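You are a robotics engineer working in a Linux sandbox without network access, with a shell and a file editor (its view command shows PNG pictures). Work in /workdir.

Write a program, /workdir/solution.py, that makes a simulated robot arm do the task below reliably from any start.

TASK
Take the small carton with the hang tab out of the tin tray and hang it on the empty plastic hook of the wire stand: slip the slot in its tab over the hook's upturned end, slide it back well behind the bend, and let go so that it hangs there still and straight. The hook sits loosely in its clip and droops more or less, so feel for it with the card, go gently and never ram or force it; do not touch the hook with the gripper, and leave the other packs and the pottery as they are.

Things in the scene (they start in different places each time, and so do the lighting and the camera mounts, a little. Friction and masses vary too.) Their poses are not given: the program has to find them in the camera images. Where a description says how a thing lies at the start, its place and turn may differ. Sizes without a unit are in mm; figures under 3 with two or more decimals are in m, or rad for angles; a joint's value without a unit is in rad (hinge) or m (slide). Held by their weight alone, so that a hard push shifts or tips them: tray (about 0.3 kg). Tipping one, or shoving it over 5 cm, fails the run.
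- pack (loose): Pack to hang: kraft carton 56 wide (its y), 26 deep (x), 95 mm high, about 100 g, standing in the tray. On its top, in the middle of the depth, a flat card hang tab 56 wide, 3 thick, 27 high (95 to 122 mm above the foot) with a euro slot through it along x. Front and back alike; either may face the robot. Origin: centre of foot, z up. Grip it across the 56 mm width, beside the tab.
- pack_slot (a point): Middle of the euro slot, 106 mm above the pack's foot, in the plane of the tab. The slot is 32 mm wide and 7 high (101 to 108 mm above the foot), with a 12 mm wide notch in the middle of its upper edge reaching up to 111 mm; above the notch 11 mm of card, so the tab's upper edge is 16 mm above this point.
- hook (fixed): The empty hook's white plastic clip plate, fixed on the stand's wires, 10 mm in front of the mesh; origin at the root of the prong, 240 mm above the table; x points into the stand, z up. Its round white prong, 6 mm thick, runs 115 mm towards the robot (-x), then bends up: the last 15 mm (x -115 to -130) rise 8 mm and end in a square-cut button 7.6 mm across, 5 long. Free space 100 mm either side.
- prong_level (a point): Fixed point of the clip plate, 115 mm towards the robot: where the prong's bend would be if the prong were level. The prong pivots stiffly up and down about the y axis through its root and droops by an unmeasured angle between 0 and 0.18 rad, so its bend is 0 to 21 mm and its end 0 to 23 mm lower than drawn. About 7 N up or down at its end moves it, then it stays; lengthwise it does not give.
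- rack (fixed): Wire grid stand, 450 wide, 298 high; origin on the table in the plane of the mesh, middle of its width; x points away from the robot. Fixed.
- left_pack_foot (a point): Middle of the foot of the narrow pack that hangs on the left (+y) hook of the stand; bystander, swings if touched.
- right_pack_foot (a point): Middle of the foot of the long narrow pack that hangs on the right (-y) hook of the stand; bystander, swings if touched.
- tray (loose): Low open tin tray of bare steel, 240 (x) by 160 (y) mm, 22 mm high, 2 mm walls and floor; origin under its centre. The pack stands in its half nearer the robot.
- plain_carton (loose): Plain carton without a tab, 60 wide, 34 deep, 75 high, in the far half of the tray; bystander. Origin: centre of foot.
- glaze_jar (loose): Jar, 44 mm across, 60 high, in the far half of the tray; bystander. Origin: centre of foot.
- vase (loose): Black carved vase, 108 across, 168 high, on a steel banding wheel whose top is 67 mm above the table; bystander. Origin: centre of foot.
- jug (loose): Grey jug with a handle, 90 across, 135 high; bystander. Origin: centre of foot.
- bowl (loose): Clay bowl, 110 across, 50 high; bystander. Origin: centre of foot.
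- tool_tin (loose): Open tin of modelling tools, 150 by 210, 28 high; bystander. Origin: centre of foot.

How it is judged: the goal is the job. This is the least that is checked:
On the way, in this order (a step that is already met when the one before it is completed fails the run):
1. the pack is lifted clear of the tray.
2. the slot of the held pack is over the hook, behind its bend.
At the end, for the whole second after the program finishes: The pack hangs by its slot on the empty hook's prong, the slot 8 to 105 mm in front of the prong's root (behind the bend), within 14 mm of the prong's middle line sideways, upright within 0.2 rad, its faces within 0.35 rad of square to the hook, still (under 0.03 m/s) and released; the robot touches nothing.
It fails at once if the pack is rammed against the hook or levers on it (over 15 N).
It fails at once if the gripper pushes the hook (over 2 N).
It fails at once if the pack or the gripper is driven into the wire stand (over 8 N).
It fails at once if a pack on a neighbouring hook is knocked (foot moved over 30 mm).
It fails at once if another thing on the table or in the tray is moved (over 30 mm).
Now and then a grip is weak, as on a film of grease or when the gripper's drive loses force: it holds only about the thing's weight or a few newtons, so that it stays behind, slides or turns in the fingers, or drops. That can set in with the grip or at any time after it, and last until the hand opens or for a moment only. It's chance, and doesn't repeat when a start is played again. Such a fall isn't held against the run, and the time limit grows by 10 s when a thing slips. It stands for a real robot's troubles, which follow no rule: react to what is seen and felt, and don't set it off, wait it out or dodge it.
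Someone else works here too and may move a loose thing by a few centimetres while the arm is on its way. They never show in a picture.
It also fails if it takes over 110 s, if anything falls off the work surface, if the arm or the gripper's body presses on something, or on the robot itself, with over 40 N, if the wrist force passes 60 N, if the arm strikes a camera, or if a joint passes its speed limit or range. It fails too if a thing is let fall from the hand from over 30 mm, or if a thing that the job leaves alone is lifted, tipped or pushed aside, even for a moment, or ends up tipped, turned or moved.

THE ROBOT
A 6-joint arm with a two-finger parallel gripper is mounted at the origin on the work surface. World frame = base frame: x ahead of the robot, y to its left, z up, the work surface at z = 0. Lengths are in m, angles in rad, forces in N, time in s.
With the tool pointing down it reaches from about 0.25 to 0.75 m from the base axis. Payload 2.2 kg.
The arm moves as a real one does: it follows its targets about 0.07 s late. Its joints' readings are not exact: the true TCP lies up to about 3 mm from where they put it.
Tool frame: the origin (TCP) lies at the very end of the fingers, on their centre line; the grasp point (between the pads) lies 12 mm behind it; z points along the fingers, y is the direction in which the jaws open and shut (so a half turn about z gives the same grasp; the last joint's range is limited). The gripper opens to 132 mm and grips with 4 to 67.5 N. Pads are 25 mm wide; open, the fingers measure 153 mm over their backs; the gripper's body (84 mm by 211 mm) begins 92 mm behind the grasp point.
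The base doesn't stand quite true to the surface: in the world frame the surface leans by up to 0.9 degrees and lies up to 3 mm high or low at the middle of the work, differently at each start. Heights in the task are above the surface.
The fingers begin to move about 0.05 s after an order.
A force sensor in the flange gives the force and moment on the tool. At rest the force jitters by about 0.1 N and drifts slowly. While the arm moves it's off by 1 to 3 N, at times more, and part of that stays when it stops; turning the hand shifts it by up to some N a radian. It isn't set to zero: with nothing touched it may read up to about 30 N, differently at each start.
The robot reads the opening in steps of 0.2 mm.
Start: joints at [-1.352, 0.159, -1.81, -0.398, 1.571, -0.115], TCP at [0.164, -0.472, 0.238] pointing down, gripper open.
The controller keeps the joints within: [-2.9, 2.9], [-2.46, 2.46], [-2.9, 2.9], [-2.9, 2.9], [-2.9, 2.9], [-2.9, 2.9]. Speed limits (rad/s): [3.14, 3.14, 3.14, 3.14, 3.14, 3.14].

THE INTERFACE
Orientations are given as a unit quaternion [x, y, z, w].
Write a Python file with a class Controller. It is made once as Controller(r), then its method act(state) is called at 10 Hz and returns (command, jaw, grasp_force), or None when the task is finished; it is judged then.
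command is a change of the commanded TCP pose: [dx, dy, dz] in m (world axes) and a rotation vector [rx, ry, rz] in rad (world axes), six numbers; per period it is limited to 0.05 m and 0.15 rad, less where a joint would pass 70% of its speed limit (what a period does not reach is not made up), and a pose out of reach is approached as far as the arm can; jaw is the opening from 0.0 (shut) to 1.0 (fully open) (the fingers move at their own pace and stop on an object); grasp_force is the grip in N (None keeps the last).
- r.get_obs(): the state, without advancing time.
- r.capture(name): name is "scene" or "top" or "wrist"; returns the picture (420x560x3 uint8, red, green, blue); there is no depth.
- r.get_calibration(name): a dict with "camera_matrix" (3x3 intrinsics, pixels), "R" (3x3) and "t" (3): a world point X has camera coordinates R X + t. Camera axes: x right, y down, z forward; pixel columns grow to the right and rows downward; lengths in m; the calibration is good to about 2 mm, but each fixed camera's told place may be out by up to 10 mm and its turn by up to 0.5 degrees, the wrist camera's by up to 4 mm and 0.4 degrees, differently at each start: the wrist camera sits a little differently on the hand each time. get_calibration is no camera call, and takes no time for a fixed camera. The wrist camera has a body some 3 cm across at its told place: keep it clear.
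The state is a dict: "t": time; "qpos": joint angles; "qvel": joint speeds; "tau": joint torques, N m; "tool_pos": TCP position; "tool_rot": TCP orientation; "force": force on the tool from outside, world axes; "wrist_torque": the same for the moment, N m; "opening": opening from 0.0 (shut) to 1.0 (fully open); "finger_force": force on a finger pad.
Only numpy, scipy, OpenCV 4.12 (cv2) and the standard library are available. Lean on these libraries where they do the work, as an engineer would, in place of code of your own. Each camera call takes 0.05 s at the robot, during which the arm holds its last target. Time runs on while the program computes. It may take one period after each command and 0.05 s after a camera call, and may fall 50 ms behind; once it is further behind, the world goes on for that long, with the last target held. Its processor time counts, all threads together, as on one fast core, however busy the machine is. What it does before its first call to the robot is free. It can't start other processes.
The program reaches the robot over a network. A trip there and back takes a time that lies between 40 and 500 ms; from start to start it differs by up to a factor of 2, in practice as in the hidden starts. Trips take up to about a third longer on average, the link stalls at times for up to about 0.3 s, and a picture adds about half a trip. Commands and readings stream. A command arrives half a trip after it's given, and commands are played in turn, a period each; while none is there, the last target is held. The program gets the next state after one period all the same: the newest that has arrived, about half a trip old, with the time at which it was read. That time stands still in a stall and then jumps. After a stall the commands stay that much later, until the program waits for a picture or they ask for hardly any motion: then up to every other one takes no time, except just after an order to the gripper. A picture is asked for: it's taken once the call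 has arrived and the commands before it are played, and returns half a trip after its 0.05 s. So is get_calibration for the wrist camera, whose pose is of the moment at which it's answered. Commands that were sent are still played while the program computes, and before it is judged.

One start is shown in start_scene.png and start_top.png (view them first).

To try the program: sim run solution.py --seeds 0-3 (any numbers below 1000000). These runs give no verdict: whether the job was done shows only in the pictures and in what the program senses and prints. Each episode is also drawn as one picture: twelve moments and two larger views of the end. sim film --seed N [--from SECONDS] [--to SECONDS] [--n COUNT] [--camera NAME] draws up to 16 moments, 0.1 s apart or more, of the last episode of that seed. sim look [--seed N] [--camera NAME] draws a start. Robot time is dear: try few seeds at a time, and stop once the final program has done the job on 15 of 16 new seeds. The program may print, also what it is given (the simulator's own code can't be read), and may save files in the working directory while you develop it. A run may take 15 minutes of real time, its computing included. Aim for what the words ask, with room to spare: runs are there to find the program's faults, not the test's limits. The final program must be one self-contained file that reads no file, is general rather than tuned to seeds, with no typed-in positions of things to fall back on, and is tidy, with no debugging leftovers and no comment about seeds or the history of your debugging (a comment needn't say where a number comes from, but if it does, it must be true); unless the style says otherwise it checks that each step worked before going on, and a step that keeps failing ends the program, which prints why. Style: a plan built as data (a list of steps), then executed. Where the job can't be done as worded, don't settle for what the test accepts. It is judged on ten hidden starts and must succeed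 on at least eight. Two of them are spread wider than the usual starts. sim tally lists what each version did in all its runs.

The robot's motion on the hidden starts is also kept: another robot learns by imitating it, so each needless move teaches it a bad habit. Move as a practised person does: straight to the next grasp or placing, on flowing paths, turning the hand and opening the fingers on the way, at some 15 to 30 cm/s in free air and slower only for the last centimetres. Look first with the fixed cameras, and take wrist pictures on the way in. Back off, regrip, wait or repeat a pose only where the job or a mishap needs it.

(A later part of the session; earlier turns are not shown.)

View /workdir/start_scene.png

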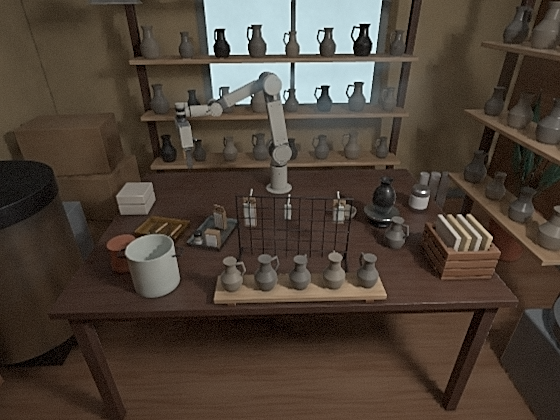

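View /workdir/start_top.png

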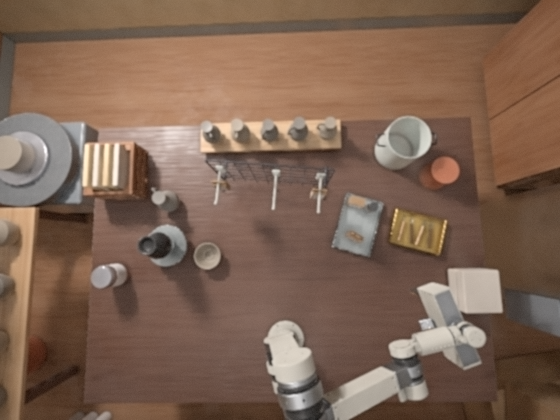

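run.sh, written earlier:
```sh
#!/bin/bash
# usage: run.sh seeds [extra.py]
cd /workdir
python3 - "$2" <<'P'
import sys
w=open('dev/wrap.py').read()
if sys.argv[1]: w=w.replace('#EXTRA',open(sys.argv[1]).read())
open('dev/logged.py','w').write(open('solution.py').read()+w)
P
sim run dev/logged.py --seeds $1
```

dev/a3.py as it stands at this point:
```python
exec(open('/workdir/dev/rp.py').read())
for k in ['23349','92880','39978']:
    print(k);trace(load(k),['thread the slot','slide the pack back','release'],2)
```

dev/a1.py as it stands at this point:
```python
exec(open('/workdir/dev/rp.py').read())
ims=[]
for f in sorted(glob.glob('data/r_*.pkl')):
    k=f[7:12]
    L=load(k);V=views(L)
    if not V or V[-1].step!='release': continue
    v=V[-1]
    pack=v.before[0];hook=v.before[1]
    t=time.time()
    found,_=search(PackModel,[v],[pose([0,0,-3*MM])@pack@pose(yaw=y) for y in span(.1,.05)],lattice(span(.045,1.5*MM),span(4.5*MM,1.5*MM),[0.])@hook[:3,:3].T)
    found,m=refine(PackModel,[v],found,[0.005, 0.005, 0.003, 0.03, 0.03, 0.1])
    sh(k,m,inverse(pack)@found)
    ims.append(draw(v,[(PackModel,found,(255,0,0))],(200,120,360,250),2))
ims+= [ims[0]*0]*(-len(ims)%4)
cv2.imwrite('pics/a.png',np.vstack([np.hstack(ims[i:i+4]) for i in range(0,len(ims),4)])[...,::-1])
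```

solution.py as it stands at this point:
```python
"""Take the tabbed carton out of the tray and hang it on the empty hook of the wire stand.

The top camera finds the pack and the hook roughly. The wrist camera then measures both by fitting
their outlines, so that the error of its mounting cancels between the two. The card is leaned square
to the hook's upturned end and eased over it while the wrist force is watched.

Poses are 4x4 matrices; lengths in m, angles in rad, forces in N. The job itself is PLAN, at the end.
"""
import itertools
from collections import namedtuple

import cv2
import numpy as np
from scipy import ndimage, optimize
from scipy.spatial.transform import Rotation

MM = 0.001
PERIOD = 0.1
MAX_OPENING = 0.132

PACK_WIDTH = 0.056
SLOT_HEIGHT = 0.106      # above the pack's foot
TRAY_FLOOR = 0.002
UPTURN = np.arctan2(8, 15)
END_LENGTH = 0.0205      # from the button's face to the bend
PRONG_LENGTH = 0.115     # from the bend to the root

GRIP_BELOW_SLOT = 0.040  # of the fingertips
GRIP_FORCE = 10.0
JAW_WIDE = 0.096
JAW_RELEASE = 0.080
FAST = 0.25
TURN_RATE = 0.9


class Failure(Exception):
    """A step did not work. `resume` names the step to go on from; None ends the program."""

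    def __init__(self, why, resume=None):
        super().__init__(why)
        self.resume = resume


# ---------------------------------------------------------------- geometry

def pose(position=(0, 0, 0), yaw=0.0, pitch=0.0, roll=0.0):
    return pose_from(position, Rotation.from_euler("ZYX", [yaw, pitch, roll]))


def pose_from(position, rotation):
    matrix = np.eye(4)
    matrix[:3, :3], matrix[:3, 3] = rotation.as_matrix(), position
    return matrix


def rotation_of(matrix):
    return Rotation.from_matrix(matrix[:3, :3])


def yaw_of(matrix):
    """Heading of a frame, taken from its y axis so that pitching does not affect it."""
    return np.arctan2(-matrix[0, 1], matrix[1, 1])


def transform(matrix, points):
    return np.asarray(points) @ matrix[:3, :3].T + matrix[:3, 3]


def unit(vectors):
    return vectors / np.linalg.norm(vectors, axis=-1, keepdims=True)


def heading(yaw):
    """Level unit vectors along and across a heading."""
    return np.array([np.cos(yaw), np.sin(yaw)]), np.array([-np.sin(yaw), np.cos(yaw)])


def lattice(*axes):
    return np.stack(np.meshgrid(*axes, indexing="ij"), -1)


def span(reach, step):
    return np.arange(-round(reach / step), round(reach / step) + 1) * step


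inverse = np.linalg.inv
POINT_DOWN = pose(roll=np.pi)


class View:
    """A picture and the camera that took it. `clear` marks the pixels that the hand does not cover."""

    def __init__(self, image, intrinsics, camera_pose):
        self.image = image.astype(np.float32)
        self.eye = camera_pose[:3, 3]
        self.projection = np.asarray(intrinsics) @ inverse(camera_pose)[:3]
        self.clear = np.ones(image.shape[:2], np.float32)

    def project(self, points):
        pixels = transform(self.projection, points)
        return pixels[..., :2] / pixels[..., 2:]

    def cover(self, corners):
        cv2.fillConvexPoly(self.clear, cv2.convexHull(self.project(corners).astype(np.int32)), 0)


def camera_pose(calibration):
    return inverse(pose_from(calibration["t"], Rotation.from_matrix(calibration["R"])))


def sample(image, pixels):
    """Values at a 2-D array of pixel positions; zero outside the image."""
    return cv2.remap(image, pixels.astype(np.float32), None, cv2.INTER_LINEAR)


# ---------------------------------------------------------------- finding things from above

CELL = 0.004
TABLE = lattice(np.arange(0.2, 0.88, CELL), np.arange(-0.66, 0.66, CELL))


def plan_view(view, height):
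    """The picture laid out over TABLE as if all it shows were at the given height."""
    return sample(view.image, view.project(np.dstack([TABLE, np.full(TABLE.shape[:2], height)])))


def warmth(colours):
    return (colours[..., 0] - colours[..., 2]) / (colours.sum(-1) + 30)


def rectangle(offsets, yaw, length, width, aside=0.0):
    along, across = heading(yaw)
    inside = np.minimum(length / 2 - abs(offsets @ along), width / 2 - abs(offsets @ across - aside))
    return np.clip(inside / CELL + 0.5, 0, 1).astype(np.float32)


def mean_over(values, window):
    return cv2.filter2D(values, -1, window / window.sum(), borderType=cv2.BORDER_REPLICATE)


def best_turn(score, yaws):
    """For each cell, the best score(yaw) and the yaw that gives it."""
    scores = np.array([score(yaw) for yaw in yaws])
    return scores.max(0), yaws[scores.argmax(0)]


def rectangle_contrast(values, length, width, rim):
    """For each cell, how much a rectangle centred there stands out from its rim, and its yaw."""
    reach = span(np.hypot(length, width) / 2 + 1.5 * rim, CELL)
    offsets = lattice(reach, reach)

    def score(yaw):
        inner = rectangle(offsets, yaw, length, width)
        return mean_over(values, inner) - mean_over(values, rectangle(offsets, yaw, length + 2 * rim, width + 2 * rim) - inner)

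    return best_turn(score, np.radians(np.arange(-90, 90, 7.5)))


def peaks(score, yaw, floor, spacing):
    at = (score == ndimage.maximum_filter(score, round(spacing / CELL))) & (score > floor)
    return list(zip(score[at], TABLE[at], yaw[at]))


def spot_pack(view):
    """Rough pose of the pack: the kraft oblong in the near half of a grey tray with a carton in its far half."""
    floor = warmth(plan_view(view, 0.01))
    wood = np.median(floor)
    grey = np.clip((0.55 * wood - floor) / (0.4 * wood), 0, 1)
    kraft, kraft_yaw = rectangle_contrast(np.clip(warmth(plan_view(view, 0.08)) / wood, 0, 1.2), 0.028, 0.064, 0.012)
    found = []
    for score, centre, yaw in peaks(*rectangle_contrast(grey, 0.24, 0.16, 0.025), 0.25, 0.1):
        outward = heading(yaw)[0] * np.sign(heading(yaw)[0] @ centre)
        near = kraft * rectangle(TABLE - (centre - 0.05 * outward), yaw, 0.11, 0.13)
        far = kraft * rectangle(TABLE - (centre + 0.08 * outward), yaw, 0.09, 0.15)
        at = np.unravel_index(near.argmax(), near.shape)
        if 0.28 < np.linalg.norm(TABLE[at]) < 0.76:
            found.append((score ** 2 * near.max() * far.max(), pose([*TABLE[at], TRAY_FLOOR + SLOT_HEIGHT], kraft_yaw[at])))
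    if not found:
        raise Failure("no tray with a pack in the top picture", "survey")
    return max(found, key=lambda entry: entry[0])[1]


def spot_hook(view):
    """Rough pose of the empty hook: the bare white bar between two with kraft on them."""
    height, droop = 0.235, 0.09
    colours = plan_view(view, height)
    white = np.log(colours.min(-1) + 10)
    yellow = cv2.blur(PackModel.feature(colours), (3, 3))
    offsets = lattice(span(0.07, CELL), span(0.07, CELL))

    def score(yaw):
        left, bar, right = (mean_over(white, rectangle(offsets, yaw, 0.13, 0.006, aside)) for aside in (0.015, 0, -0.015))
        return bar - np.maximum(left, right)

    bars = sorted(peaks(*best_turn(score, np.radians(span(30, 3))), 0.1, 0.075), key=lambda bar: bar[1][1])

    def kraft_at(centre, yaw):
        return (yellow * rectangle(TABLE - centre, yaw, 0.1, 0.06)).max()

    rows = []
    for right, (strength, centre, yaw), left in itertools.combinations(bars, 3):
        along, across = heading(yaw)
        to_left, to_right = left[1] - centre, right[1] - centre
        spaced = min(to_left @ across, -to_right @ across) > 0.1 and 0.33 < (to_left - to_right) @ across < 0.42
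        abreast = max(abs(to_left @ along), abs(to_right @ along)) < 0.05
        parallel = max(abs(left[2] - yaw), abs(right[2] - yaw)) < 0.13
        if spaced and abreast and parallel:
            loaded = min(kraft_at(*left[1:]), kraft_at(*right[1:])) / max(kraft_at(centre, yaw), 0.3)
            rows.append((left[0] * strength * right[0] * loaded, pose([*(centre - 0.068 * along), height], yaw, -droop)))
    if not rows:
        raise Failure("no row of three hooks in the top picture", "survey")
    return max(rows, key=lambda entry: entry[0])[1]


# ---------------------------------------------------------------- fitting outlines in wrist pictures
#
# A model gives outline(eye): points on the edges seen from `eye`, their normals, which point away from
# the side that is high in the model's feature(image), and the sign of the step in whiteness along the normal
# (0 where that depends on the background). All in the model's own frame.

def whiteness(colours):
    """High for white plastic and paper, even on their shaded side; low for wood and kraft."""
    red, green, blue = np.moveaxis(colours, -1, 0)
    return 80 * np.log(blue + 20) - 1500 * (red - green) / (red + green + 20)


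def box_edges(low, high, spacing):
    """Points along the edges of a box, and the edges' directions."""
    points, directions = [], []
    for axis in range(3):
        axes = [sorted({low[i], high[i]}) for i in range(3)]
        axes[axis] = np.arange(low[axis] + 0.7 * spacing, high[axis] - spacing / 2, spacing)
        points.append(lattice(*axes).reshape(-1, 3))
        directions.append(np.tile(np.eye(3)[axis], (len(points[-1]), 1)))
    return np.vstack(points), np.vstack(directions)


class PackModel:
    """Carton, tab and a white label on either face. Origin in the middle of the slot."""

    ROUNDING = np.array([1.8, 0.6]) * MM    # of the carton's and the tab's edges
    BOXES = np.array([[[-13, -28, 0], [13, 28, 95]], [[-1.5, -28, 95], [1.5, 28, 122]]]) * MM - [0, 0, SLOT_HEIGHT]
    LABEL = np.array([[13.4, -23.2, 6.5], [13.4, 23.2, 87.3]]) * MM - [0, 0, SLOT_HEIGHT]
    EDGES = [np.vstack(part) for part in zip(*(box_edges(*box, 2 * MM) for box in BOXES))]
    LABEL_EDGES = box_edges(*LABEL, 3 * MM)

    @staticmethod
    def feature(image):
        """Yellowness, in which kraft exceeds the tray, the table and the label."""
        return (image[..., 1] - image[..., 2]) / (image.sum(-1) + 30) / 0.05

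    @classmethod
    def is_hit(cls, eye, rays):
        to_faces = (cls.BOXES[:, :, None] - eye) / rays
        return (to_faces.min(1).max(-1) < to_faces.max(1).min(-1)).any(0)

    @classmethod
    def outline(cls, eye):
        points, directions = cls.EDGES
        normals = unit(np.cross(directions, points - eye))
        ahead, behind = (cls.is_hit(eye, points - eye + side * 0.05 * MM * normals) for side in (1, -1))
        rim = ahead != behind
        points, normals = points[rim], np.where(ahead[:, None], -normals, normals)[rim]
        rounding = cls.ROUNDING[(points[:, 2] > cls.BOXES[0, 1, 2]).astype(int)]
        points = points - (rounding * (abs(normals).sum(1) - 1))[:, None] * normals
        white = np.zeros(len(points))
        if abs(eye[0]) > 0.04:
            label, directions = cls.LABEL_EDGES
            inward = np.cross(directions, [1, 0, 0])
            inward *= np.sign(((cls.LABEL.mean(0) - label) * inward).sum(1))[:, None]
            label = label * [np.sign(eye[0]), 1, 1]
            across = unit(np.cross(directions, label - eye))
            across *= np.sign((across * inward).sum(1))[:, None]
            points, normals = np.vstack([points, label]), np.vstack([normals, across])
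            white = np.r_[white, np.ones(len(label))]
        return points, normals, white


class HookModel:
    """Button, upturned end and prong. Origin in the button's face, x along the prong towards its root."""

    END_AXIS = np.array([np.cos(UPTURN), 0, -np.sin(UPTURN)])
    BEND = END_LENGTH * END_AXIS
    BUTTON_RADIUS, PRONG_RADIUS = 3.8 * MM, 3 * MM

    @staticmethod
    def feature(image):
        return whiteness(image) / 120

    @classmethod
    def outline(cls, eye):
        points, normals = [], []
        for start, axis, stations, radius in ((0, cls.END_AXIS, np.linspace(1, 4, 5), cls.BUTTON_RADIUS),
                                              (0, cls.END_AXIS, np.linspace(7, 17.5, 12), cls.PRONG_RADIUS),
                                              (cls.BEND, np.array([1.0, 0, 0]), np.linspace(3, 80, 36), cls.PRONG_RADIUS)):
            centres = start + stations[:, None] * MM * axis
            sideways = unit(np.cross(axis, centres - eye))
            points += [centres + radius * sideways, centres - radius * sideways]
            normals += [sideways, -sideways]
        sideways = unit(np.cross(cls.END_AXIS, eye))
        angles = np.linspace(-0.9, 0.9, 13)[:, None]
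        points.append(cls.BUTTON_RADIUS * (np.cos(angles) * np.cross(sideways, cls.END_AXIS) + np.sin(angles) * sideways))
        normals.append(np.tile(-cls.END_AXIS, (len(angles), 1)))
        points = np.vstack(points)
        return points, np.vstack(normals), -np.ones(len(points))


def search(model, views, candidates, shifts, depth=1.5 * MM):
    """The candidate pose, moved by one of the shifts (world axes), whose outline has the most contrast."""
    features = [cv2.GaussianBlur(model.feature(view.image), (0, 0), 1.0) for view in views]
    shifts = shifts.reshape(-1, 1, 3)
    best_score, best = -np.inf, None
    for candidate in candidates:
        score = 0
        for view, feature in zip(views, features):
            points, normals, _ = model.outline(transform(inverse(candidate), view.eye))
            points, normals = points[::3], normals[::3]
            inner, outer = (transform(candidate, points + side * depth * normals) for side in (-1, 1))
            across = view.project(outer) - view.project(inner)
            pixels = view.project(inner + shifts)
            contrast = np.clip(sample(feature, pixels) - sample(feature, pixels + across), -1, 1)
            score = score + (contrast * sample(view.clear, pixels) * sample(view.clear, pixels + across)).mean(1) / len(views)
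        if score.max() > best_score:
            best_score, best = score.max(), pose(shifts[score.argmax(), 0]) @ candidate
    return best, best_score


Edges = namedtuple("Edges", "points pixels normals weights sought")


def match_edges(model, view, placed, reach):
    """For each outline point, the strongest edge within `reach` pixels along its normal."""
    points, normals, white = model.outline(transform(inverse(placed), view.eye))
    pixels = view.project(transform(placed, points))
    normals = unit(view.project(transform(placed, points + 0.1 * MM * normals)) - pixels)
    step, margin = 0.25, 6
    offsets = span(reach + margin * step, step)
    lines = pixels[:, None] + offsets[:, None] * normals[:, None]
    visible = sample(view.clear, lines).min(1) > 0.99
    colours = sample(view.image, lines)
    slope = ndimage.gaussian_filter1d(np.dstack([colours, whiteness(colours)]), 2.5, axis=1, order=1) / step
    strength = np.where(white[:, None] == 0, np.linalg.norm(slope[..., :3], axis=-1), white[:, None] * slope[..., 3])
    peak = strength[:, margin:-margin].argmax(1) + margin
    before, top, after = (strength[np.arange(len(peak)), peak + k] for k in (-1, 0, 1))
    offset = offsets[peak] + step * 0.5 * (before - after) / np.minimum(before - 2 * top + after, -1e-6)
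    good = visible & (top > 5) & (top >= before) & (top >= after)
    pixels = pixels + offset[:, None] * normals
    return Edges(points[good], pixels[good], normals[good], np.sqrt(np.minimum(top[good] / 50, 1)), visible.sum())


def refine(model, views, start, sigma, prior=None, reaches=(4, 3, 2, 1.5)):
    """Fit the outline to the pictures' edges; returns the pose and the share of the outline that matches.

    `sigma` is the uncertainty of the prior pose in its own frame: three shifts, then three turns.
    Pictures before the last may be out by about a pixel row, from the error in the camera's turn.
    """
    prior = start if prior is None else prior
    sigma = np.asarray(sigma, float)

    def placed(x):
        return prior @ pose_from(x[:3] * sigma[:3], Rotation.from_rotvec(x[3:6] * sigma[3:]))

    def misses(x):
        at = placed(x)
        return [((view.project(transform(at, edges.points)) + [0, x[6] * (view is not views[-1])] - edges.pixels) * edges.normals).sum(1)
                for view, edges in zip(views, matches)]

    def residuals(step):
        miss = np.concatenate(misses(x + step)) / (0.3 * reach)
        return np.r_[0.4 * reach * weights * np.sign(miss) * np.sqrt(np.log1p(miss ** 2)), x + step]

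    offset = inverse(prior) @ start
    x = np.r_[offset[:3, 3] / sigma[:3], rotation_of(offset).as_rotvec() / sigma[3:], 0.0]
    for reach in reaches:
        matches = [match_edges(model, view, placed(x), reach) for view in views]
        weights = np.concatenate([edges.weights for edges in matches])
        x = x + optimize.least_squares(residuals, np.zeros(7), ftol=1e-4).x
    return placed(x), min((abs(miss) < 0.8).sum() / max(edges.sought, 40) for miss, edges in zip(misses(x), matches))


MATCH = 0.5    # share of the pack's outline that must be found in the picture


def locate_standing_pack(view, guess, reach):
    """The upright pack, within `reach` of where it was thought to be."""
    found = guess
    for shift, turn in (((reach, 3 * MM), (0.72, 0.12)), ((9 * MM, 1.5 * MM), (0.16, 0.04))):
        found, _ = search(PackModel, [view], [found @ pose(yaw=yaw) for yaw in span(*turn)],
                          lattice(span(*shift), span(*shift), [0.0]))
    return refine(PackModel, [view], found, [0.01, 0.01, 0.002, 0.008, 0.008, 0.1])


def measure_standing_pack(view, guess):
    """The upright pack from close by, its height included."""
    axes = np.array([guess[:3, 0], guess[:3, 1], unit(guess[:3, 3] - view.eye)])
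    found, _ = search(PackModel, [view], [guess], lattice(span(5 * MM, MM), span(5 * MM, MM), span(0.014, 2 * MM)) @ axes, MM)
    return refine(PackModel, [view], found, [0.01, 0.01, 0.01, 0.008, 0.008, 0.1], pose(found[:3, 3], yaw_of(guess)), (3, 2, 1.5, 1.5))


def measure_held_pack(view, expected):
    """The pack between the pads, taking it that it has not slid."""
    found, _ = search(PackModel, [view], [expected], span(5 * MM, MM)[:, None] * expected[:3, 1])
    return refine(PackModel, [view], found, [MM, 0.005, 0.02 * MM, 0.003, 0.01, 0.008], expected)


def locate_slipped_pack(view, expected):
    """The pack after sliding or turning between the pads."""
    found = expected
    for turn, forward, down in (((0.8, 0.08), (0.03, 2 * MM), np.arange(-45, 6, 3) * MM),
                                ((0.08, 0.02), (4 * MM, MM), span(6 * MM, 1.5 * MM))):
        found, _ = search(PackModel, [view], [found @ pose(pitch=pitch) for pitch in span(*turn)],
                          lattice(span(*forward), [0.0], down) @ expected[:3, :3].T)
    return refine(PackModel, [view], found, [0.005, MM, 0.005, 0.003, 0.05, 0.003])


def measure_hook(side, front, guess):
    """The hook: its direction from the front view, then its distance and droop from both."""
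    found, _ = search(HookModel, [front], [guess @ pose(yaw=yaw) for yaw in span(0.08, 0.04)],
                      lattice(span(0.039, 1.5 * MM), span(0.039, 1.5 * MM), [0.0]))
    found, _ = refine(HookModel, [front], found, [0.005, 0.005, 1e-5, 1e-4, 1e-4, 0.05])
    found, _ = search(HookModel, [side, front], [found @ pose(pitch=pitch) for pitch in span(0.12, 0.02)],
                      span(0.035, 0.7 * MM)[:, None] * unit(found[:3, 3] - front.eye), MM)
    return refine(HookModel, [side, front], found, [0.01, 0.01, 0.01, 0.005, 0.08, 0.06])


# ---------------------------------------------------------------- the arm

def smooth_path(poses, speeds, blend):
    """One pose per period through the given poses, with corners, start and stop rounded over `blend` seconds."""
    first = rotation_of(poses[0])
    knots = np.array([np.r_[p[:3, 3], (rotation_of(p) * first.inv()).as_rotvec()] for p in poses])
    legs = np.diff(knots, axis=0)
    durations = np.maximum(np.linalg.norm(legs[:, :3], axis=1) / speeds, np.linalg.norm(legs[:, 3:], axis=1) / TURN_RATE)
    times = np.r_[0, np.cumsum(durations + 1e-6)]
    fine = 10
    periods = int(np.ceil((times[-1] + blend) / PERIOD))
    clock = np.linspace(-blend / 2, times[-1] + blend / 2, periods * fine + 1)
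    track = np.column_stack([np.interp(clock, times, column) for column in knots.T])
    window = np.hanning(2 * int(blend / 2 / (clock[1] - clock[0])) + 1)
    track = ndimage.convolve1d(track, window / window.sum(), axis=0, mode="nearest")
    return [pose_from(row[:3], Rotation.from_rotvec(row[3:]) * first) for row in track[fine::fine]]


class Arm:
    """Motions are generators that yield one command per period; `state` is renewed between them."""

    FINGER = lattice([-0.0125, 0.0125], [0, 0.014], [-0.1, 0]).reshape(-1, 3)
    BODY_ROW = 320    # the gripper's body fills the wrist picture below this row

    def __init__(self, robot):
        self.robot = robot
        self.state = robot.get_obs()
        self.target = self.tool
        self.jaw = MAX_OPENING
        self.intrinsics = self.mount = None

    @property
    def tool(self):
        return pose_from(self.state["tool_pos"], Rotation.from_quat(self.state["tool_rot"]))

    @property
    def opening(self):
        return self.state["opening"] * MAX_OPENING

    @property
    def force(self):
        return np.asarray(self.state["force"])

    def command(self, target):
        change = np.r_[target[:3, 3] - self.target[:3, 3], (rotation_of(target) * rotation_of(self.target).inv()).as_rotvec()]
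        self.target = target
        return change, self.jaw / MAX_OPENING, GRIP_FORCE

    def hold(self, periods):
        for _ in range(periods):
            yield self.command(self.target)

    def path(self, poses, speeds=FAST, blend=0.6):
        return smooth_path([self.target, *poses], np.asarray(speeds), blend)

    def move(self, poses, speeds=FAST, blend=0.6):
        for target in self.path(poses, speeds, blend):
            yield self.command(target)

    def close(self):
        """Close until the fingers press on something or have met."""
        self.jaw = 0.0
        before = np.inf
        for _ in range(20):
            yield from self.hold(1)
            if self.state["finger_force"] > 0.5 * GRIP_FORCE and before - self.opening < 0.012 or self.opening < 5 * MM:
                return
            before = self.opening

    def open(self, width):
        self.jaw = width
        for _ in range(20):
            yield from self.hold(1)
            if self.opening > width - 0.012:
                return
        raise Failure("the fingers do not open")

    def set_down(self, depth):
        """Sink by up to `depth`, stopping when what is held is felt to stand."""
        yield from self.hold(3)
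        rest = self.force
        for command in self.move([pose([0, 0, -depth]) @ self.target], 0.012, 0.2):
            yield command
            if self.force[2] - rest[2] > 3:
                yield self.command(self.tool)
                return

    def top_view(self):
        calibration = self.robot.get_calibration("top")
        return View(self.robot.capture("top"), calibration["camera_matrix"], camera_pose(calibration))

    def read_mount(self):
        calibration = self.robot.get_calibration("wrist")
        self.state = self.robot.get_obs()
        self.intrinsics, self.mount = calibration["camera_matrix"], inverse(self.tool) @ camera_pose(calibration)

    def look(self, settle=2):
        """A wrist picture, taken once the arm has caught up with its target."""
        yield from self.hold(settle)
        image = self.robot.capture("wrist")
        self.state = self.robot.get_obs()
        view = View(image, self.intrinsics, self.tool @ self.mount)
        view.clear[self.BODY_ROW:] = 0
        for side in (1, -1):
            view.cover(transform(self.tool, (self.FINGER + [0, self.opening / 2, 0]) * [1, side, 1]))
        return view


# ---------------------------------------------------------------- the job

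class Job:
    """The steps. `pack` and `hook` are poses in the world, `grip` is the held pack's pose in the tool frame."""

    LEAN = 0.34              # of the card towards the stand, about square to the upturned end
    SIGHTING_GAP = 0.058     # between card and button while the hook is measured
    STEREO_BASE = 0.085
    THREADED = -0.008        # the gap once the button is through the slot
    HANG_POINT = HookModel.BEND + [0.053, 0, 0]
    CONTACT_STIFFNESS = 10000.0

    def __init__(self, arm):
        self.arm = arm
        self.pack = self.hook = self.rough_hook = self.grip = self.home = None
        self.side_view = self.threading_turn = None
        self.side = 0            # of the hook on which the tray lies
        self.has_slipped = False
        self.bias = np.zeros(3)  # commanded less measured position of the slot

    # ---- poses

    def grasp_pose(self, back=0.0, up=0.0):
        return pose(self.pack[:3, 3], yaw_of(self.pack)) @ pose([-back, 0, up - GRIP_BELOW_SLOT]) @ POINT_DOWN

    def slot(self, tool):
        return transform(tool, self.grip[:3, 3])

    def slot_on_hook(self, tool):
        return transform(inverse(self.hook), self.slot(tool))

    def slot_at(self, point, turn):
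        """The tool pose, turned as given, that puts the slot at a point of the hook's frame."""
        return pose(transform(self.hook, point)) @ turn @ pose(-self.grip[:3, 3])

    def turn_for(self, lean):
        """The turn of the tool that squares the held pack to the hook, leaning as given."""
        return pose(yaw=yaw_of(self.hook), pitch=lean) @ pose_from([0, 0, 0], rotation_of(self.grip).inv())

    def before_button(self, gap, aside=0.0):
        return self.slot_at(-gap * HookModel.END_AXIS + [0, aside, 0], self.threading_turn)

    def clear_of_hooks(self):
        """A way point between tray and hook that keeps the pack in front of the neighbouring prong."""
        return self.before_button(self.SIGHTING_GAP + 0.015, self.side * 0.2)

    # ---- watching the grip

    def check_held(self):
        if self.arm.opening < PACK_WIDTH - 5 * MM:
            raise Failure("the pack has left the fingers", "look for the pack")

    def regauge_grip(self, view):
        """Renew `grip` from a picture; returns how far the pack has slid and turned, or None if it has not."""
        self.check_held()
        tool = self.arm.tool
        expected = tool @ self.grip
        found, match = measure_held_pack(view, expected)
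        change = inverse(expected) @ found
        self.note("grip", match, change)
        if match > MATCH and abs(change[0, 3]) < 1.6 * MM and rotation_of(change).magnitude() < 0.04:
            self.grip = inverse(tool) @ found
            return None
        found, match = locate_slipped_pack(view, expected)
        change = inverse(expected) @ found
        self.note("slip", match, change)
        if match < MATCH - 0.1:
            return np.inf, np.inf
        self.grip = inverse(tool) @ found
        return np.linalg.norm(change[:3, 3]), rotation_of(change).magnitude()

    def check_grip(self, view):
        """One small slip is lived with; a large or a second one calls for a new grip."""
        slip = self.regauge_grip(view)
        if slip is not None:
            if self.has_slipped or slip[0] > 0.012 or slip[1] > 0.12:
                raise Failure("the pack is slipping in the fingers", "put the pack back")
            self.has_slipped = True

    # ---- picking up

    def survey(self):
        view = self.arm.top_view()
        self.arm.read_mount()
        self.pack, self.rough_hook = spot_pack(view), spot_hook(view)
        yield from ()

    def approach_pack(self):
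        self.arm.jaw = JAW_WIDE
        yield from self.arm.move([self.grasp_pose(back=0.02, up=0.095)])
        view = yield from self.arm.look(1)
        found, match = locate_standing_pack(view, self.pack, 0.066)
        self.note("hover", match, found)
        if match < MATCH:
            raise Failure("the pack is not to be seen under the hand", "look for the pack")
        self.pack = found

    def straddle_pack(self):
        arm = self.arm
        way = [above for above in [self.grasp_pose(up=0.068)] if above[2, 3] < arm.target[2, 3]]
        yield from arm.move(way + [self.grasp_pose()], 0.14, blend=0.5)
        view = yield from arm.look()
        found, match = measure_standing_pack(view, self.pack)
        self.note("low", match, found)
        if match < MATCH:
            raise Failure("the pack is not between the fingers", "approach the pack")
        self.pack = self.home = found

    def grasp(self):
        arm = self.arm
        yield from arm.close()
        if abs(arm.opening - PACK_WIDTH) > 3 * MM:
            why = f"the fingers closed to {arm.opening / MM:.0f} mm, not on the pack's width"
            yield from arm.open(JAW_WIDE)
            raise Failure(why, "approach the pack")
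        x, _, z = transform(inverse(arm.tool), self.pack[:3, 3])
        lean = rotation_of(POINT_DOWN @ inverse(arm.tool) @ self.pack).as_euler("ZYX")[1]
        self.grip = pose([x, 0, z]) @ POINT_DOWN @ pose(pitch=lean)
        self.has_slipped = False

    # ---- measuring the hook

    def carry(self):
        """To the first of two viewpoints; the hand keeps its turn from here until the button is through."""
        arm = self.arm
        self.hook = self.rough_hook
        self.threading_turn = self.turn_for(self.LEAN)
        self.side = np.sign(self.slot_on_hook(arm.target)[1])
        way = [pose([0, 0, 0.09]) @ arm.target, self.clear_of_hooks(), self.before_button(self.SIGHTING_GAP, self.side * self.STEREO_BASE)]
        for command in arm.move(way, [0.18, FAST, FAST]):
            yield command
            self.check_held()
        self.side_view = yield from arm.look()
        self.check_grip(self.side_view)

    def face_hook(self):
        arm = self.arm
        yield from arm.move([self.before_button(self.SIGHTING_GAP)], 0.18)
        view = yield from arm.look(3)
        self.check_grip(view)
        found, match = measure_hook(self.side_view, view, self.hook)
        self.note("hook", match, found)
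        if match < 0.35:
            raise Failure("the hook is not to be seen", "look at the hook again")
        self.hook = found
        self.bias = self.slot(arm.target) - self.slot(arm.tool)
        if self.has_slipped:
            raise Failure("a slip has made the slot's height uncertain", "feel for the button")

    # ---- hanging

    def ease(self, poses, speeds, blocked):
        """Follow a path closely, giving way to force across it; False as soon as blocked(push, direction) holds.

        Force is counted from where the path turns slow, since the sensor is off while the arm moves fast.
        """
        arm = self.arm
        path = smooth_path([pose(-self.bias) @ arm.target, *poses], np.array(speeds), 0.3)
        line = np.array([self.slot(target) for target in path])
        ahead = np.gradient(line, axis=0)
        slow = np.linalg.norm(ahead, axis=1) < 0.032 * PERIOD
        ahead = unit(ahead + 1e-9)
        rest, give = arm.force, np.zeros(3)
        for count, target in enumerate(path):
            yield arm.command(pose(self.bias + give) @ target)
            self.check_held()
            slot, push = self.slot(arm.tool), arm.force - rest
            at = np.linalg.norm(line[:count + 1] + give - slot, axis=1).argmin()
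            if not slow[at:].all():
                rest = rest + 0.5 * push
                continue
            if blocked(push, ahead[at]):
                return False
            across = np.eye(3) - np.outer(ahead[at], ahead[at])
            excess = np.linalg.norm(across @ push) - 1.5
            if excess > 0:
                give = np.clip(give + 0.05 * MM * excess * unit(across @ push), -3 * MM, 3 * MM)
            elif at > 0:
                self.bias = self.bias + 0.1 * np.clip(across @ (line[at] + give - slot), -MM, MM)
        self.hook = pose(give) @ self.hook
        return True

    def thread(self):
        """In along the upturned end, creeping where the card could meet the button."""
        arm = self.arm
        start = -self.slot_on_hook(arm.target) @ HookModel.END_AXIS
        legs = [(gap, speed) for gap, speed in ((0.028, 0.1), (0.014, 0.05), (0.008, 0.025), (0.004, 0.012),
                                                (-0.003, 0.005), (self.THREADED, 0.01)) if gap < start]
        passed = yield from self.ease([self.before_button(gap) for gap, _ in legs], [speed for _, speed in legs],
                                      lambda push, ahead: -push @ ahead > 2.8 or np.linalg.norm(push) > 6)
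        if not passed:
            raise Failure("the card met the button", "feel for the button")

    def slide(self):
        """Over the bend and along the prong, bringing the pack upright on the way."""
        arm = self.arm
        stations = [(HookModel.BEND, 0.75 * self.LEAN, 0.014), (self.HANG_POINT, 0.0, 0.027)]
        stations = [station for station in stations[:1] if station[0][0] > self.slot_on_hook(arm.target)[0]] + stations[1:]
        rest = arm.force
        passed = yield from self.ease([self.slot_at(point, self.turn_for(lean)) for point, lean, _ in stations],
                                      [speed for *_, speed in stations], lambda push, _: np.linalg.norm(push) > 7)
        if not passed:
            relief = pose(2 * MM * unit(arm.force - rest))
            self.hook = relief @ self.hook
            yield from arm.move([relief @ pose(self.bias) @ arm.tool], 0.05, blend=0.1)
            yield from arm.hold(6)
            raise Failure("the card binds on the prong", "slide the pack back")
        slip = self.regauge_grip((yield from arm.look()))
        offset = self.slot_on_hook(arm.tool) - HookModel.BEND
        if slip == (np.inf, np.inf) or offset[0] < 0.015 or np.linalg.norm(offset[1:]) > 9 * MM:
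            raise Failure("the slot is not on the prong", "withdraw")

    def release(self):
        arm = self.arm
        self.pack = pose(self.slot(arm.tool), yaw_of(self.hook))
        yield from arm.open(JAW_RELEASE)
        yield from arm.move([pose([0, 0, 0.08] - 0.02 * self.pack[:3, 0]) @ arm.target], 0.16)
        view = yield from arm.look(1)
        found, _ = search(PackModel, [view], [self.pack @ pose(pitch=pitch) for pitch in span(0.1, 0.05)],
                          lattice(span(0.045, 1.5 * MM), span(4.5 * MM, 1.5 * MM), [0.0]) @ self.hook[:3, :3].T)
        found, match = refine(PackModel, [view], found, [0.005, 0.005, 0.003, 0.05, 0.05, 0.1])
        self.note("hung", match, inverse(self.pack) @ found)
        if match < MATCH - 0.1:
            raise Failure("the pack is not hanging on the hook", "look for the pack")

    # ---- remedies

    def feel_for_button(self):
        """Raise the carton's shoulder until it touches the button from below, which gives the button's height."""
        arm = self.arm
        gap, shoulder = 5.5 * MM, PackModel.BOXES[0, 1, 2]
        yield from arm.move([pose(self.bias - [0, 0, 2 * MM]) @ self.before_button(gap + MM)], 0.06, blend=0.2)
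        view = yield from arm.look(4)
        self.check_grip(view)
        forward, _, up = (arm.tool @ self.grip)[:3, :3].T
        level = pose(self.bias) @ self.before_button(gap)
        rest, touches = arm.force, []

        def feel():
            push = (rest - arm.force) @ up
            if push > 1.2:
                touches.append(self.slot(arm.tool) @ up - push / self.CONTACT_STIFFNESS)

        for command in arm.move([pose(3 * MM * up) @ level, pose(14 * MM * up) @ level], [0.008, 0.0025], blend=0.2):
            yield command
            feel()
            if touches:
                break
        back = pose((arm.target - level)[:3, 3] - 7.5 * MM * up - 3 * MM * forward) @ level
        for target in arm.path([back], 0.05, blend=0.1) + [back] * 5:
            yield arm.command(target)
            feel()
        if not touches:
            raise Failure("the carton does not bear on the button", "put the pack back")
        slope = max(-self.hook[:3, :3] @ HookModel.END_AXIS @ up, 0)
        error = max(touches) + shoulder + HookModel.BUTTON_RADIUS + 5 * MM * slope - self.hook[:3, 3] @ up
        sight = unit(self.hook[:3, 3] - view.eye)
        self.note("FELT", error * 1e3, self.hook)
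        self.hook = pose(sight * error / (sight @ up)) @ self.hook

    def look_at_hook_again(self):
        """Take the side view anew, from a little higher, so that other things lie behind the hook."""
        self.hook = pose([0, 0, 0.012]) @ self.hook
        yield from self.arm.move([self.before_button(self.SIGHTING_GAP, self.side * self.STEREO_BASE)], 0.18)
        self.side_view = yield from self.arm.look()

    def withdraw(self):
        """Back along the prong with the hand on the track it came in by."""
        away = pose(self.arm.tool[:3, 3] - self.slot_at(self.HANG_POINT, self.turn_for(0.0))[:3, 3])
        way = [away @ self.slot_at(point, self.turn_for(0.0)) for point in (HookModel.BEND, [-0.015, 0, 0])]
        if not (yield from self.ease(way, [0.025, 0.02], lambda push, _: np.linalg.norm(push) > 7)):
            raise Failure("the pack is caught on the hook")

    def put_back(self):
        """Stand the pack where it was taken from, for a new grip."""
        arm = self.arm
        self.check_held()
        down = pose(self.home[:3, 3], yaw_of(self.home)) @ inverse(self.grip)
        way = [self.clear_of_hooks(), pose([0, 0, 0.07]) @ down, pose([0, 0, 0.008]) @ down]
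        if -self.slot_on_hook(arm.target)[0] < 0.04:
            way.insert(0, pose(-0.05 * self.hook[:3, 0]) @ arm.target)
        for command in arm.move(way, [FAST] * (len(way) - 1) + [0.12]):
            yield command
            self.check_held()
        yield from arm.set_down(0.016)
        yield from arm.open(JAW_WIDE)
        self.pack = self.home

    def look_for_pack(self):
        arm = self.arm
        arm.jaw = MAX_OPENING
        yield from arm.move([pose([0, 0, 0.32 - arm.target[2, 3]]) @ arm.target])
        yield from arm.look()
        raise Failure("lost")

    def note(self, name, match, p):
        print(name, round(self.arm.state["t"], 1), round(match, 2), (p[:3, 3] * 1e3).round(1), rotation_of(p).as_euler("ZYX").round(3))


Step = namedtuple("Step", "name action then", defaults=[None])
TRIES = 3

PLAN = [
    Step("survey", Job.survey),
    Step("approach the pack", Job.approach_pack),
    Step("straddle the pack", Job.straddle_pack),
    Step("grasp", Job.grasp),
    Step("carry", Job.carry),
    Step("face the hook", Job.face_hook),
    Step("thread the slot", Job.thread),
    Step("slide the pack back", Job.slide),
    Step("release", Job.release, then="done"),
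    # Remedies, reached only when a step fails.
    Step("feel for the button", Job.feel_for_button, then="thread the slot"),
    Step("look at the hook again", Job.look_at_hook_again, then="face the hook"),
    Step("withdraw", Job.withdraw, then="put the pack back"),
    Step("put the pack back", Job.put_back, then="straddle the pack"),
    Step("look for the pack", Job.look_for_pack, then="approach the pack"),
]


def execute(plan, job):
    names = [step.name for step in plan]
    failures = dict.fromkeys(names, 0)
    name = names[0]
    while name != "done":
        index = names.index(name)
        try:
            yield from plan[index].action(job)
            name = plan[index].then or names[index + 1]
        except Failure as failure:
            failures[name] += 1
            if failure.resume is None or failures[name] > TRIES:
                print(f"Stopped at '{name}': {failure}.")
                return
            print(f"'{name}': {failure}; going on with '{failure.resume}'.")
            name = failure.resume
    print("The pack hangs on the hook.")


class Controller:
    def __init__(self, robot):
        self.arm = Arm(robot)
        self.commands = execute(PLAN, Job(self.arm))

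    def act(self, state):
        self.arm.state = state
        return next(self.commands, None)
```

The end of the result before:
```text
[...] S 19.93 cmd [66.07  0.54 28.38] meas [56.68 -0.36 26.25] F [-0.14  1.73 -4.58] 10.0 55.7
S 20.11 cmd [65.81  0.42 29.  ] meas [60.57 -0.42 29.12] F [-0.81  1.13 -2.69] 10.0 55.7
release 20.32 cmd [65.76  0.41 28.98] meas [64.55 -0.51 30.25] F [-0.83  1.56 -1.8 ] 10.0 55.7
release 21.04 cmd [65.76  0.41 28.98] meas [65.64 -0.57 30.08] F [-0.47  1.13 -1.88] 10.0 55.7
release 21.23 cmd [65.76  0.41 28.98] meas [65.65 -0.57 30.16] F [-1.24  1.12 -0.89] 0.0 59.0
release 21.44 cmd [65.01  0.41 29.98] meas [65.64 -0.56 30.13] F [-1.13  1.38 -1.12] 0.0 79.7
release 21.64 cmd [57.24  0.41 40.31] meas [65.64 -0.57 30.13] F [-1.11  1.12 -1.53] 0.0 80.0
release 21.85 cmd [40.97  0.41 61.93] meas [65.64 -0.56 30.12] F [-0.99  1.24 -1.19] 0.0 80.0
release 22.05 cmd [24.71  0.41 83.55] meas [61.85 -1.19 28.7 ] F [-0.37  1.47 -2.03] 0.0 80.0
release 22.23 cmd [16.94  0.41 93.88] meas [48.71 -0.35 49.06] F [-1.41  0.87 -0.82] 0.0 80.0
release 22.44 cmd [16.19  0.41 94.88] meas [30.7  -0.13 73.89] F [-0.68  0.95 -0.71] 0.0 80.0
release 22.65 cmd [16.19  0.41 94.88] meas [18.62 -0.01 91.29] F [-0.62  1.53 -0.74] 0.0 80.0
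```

```bash
cd /workdir && cp solution.py dev/v_before_remedies.py && python3 - <<'E'
s=open('solution.py').read()
s=s.replace('''    """The upright pack from close by, its height included."""
''','''    """The upright pack from close by, its height included. Several starts tell the tab's two upper edges apart."""
''')
s=s.replace('''    return refine(PackModel, [view], found, [0.01, 0.01, 0.01, 0.008, 0.008, 0.1], pose(found[:3, 3], yaw_of(guess)), (3, 2, 1.5, 1.5))
''','''    return max((refine(PackModel, [view], pose([0, 0, up]) @ found, [0.01, 0.01, 0.01, 0.008, 0.008, 0.1],
                       pose(found[:3, 3], yaw_of(guess)), (3, 2, 1.5, 1.5)) for up in span(3.5 * MM, 3.5 * MM)), key=lambda fit: fit[1])
''')
s=s.replace('''def measure_hook(''','''def measure_hanging_pack(view, expected, hook):
    """The released pack, which may have run along the prong."""
    found, _ = search(PackModel, [view], [expected @ pose(yaw=yaw) for yaw in span(0.1, 0.05)],
                      lattice(span(0.045, 1.5 * MM), span(4.5 * MM, 1.5 * MM), [0.0]) @ hook[:3, :3].T)
    return refine(PackModel, [view], found, [0.005, 0.005, 0.003, 0.03, 0.03, 0.1])


def measure_hook(''')
a=s.index('        found, _ = search(PackModel, [view], [self.pack @ pose(pitch=pitch) for pitch in span(0.1');b=s.index('        self.note("hung"')
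s=s[:a]+'        found, match = measure_hanging_pack(view, self.pack, self.hook)\n'+s[b:]
s=s.replace("HookModel.BEND + [0.053, 0, 0]","HookModel.BEND + [0.053, 0, -0.001]")
open('solution.py','w').write(s)
E
cat > dev/sway.py <<'E'
def _rel(job):
    yield from Job.release(job)
    for i in range(9):
        v=yield from job.arm.look(0)
        f,m=measure_hanging_pack(v,job.pack,job.hook)
        d=inverse(job.pack)@f
        print('sway',round(job.arm.state['t'],2),round(m,2),'foot',(transform(d,[0,0,-.106])*1e3).round(1),rotation_of(d).as_euler('ZYX').round(3))
PLAN=[s._replace(action=_rel) if s.name=='release' else s for s in PLAN]
E
cat > dev/a3.py <<'E'
exec(open('/workdir/dev/rp.py').read())
for f in sorted(glob.glob('data/r_*.pkl')):
    L=pickle.load(open(f,'rb'));S=[s[1]['force'] for s in L['states'] if s[0]=='slide the pack back']
    if S: d=np.array(S)-S[0];print(f,d[::4,2].round(1))
E
python3 dev/a3.py; dev/run.sh 22-25 dev/sway.py
```

```text
data/r_10273.pkl [ 0.   0.2  0.2 -0.5 -0.4 -0.4 -0.3 -0.1 -0.9 -0.8]
data/r_23349.pkl [ 0.  -0.6 -1.6 -0.7 -0.4 -1.1 -0.5 -0.7 -0.2 -3.3]
data/r_33965.pkl [0.  0.2 0.5 0.1 0.5 0.4 0.6 0.4 0.8 0.5]
data/r_39978.pkl [ 0.   0.3  0.5 -0.1 -0.3 -0.2 -0.5 -1.  -2.2 -4. ]
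data/r_40411.pkl [ 0.  -0.1 -0.5 -0.4  0.1 -0.6 -1.  -1.  -0.8 -4.2]
data/r_67419.pkl [ 0.  -0.4 -0.4 -0.3 -0.7 -0.5 -1.2 -1.1 -1.3 -1.3]
data/r_82890.pkl [ 0.  -0.5 -0.2 -0.8 -1.2 -0.8 -0.7 -0.5 -0.9 -1.3]
data/r_92880.pkl [ 0.  -0.  -0.3  0.3 -0.  -0.8 -0.8 -0.5 -0.5 -1.1]
seed 22: ran (31.42 s, 0.92 s of it while the program computed)
  peaks (forces smoothed over 0.04 s; joint_speed as a share of its limit): {'wrist_N': 3.59, 'joint_speed': 0.31}
  printed:
    hover 4.7 0.88 [ 479.6 -433.1  105.4] [ 0.601  0.002 -0.001]
    low 7.0 0.82 [ 479.2 -432.9  105.8] [ 0.605  0.01  -0.004]
    grip 11.3 0.92 [ 0.3 -1.   0. ] [ 0.002 -0.007 -0.001]
    grip 13.4 0.94 [-0.   0.1  0. ] [ 0.    -0.    -0.001]
    hook 13.4 0.68 [527.8  26.4 233.6] [-0.038 -0.099 -0.001]
    grip 21.7 0.86 [0. 0. 0.] [ 0.001  0.001 -0.   ]
    hung 24.2 0.89 [ 1.4 -0.3  1.2] [ 0.004  0.001 -0.008]
    sway 24.86 0.89 foot [   1.    -0.9 -104.4] [-0.     0.003 -0.008]
    sway 25.48 0.91 foot [   0.9   -0.9 -104.7] [ 0.004  0.004 -0.008]
    sway 26.07 0.91 foot [   0.9   -0.9 -104.7] [ 0.003  0.005 -0.008]
    sway 26.71 0.9 foot [   0.9   -0.9 -104.6] [ 0.004  0.004 -0.008]
    sway 27.36 0.9 foot [   0.9   -0.9 -104.8] [ 0.004  0.004 -0.008]
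    sway 27.98 0.91 foot [   0.8   -0.9 -104.7] [ 0.003  0.005 -0.008]
    sway 28.62 0.9 foot [   0.9   -0.9 -104.7] [ 0.004  0.004 -0.008]
    sway 29.27 0.9 foot [   0.9   -0.9 -104.7] [ 0.004  0.004 -0.008]
    sway 29.85 0.9 foot [   0.9   -0.9 -104.7] [ 0.004  0.004 -0.007]
    The pack hangs on the hook.
    log 14578
seed 23: ran (41.96 s, 1.12 s of it while the program computed)
  peaks (forces smoothed over 0.04 s; joint_speed as a share of its limit): {'wrist_N': 5.97, 'joint_speed': 0.37}
  printed:
    hover 4.0 0.96 [ 510.1 -361.7  114.9] [-0.128 -0.003 -0.012]
    low 6.2 0.94 [ 509.8 -360.9  115.7] [-0.132  0.001 -0.011]
    grip 10.8 0.38 [0.5 1.1 0. ] [-0.005 -0.03   0.001]
    slip 10.8 0.73 [ -8.    1.1 -24.6] [-0.    -0.211  0.   ]
    'carry': the pack is slipping in the fingers; going on with 'put the pack back'.
    low 17.9 0.94 [ 516.7 -360.1  116.9] [-0.105  0.007 -0.012]
    grip 22.4 0.87 [-0.9 -1.1 -0. ] [ 0.004 -0.01  -0.002]
    grip 24.4 0.86 [-0.   0.1 -0. ] [ 0.001  0.001 -0.002]
    hook 24.4 0.55 [546.4 153.8 249.1] [ 0.039 -0.024  0.001]
    grip 32.6 0.89 [-0.1  0.1 -0. ] [ 0.007 -0.007 -0.001]
    hung 35.0 0.87 [-0.7 -0.1 -0.1] [-0.011 -0.002 -0.016]
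    sway 35.59 0.9 foot [  -0.6   -1.7 -105.6] [-0.009 -0.001 -0.015]
    sway 36.19 0.88 foot [  -0.6   -1.8 -106.4] [-0.012 -0.002 -0.016]
    sway 36.77 0.88 foot [  -0.6   -1.8 -106.3] [-0.012 -0.002 -0.015]
    sway 37.38 0.87 foot [  -0.7   -1.8 -106.3] [-0.012 -0.001 -0.016]
    sway 37.98 0.88 foot [  -0.6   -1.8 -106.4] [-0.012 -0.002 -0.016]
    sway 38.55 0.88 foot [  -0.6   -1.8 -106.4] [-0.012 -0.002 -0.015]
    sway 39.19 0.88 foot [  -0.6   -1.8 -106.3] [-0.012 -0.001 -0.015]
    sway 39.73 0.88 foot [  -0.6   -1.8 -106.3] [-0.012 -0.002 -0.015]
    sway 40.41 0.88 foot [  -0.6   -1.8 -106.3] [-0.013 -0.001 -0.015]
    The pack hangs on the hook.
    log 92274
seed 24: ran (29.28 s, 0.97 s of it while the program computed)
  peaks (forces smoothed over 0.04 s; joint_speed as a share of its limit): {'wrist_N': 2.43, 'joint_speed': 0.22}
  printed:
    hover 3.8 0.71 [ 427.8 -348.2  102.2] [ 0.004 -0.004  0.012]
    low 6.1 0.9 [ 426.8 -347.7  101.7] [ 0.011 -0.007  0.014]
    grip 10.4 0.75 [-0.1  2.5  0. ] [0.003 0.    0.002]
    grip 12.3 0.8 [ 0.  -0.1  0. ] [ 0.003 -0.002  0.001]
    hook 12.3 0.85 [566.1 102.2 234. ] [-0.031 -0.122 -0.002]
    grip 20.6 0.73 [-0. -0.  0.] [-0.002  0.002  0.   ]
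    hung 23.0 0.82 [ 0.8  0.9 -0.1] [ 0.011 -0.016  0.009]
    sway 23.54 0.54 foot [ 1.200e+00 -1.000e-01 -1.078e+02] [ 0.085  0.009 -0.008]
    sway 24.12 0.72 foot [   2.5    1.3 -107.1] [-0.002 -0.018  0.01 ]
    sway 24.65 0.73 foot [   2.5    1.3 -107.1] [-0.002 -0.018  0.01 ]
    sway 25.18 0.74 foot [   2.5    1.3 -107.1] [-0.002 -0.018  0.011]
    sway 25.71 0.74 foot [   2.5    1.3 -107.2] [-0.002 -0.018  0.01 ]
    sway 26.23 0.73 foot [   2.5    1.3 -107.1] [-0.003 -0.018  0.01 ]
    sway 26.75 0.73 foot [   2.5    1.3 -107. ] [-0.002 -0.018  0.01 ]
    sway 27.27 0.75 foot [   2.5    1.3 -107.1] [-0.002 -0.018  0.01 ]
    sway 27.78 0.73 foot [   2.5    1.3 -107.1] [-0.001 -0.017  0.01 ]
    The pack hangs on the hook.
    log 13042
seed 25: ran (31.42 s, 0.93 s of it while the program computed)
  peaks (forces smoothed over 0.04 s; joint_speed as a share of its limit): {'wrist_N': 4.94, 'joint_speed': 0.25}
  printed:
    hover 4.6 0.82 [ 512.  -313.4  109.5] [0.355 0.013 0.005]
    low 6.9 0.97 [ 511.7 -313.3  110.3] [0.354 0.022 0.004]
    grip 11.2 0.92 [-0.3  2.5  0. ] [-0.001 -0.007  0.002]
    grip 13.3 0.86 [-0.  -0.1 -0. ] [-0.    -0.     0.001]
    hook 13.3 0.88 [572.1 155.1 238.9] [-0.071 -0.085  0.002]
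    grip 21.6 0.89 [0.1 0.  0. ] [ 0.002  0.001 -0.   ]
    hung 24.1 0.89 [ 0.7  0.5 -1.8] [ 0.013  0.    -0.008]
    sway 24.75 0.87 foot [   0.8   -0.5 -107. ] [ 0.007 -0.001 -0.009]
    sway 25.39 0.91 foot [   0.7   -0.4 -108.1] [ 0.007  0.    -0.009]
    sway 26.06 0.91 foot [   0.7   -0.4 -108. ] [ 0.006 -0.    -0.009]
    sway 26.72 0.92 foot [   0.7   -0.5 -107.9] [ 0.006 -0.    -0.009]
    sway 27.36 0.91 foot [   0.7   -0.4 -108. ] [ 0.006  0.    -0.009]
    sway 27.97 0.91 foot [   0.7   -0.4 -108.1] [ 0.006  0.    -0.009]
    sway 28.6 0.91 foot [   0.7   -0.4 -108. ] [ 0.006  0.    -0.009]
    sway 29.24 0.92 foot [   0.7   -0.4 -108. ] [ 0.006  0.    -0.009]
    sway 29.87 0.91 foot [   0.7   -0.4 -108. ] [ 0.007  0.    -0.009]
    The pack hangs on the hook.
    log 87535
seed 22 drawn, picture: /workdir/pics/film_42_22.png
seed 23 drawn, picture: /workdir/pics/film_42_23.png
seed 24 drawn, picture: /workdir/pics/film_42_24.png
seed 25 drawn, picture: /workdir/pics/film_42_25.png
4 run
```

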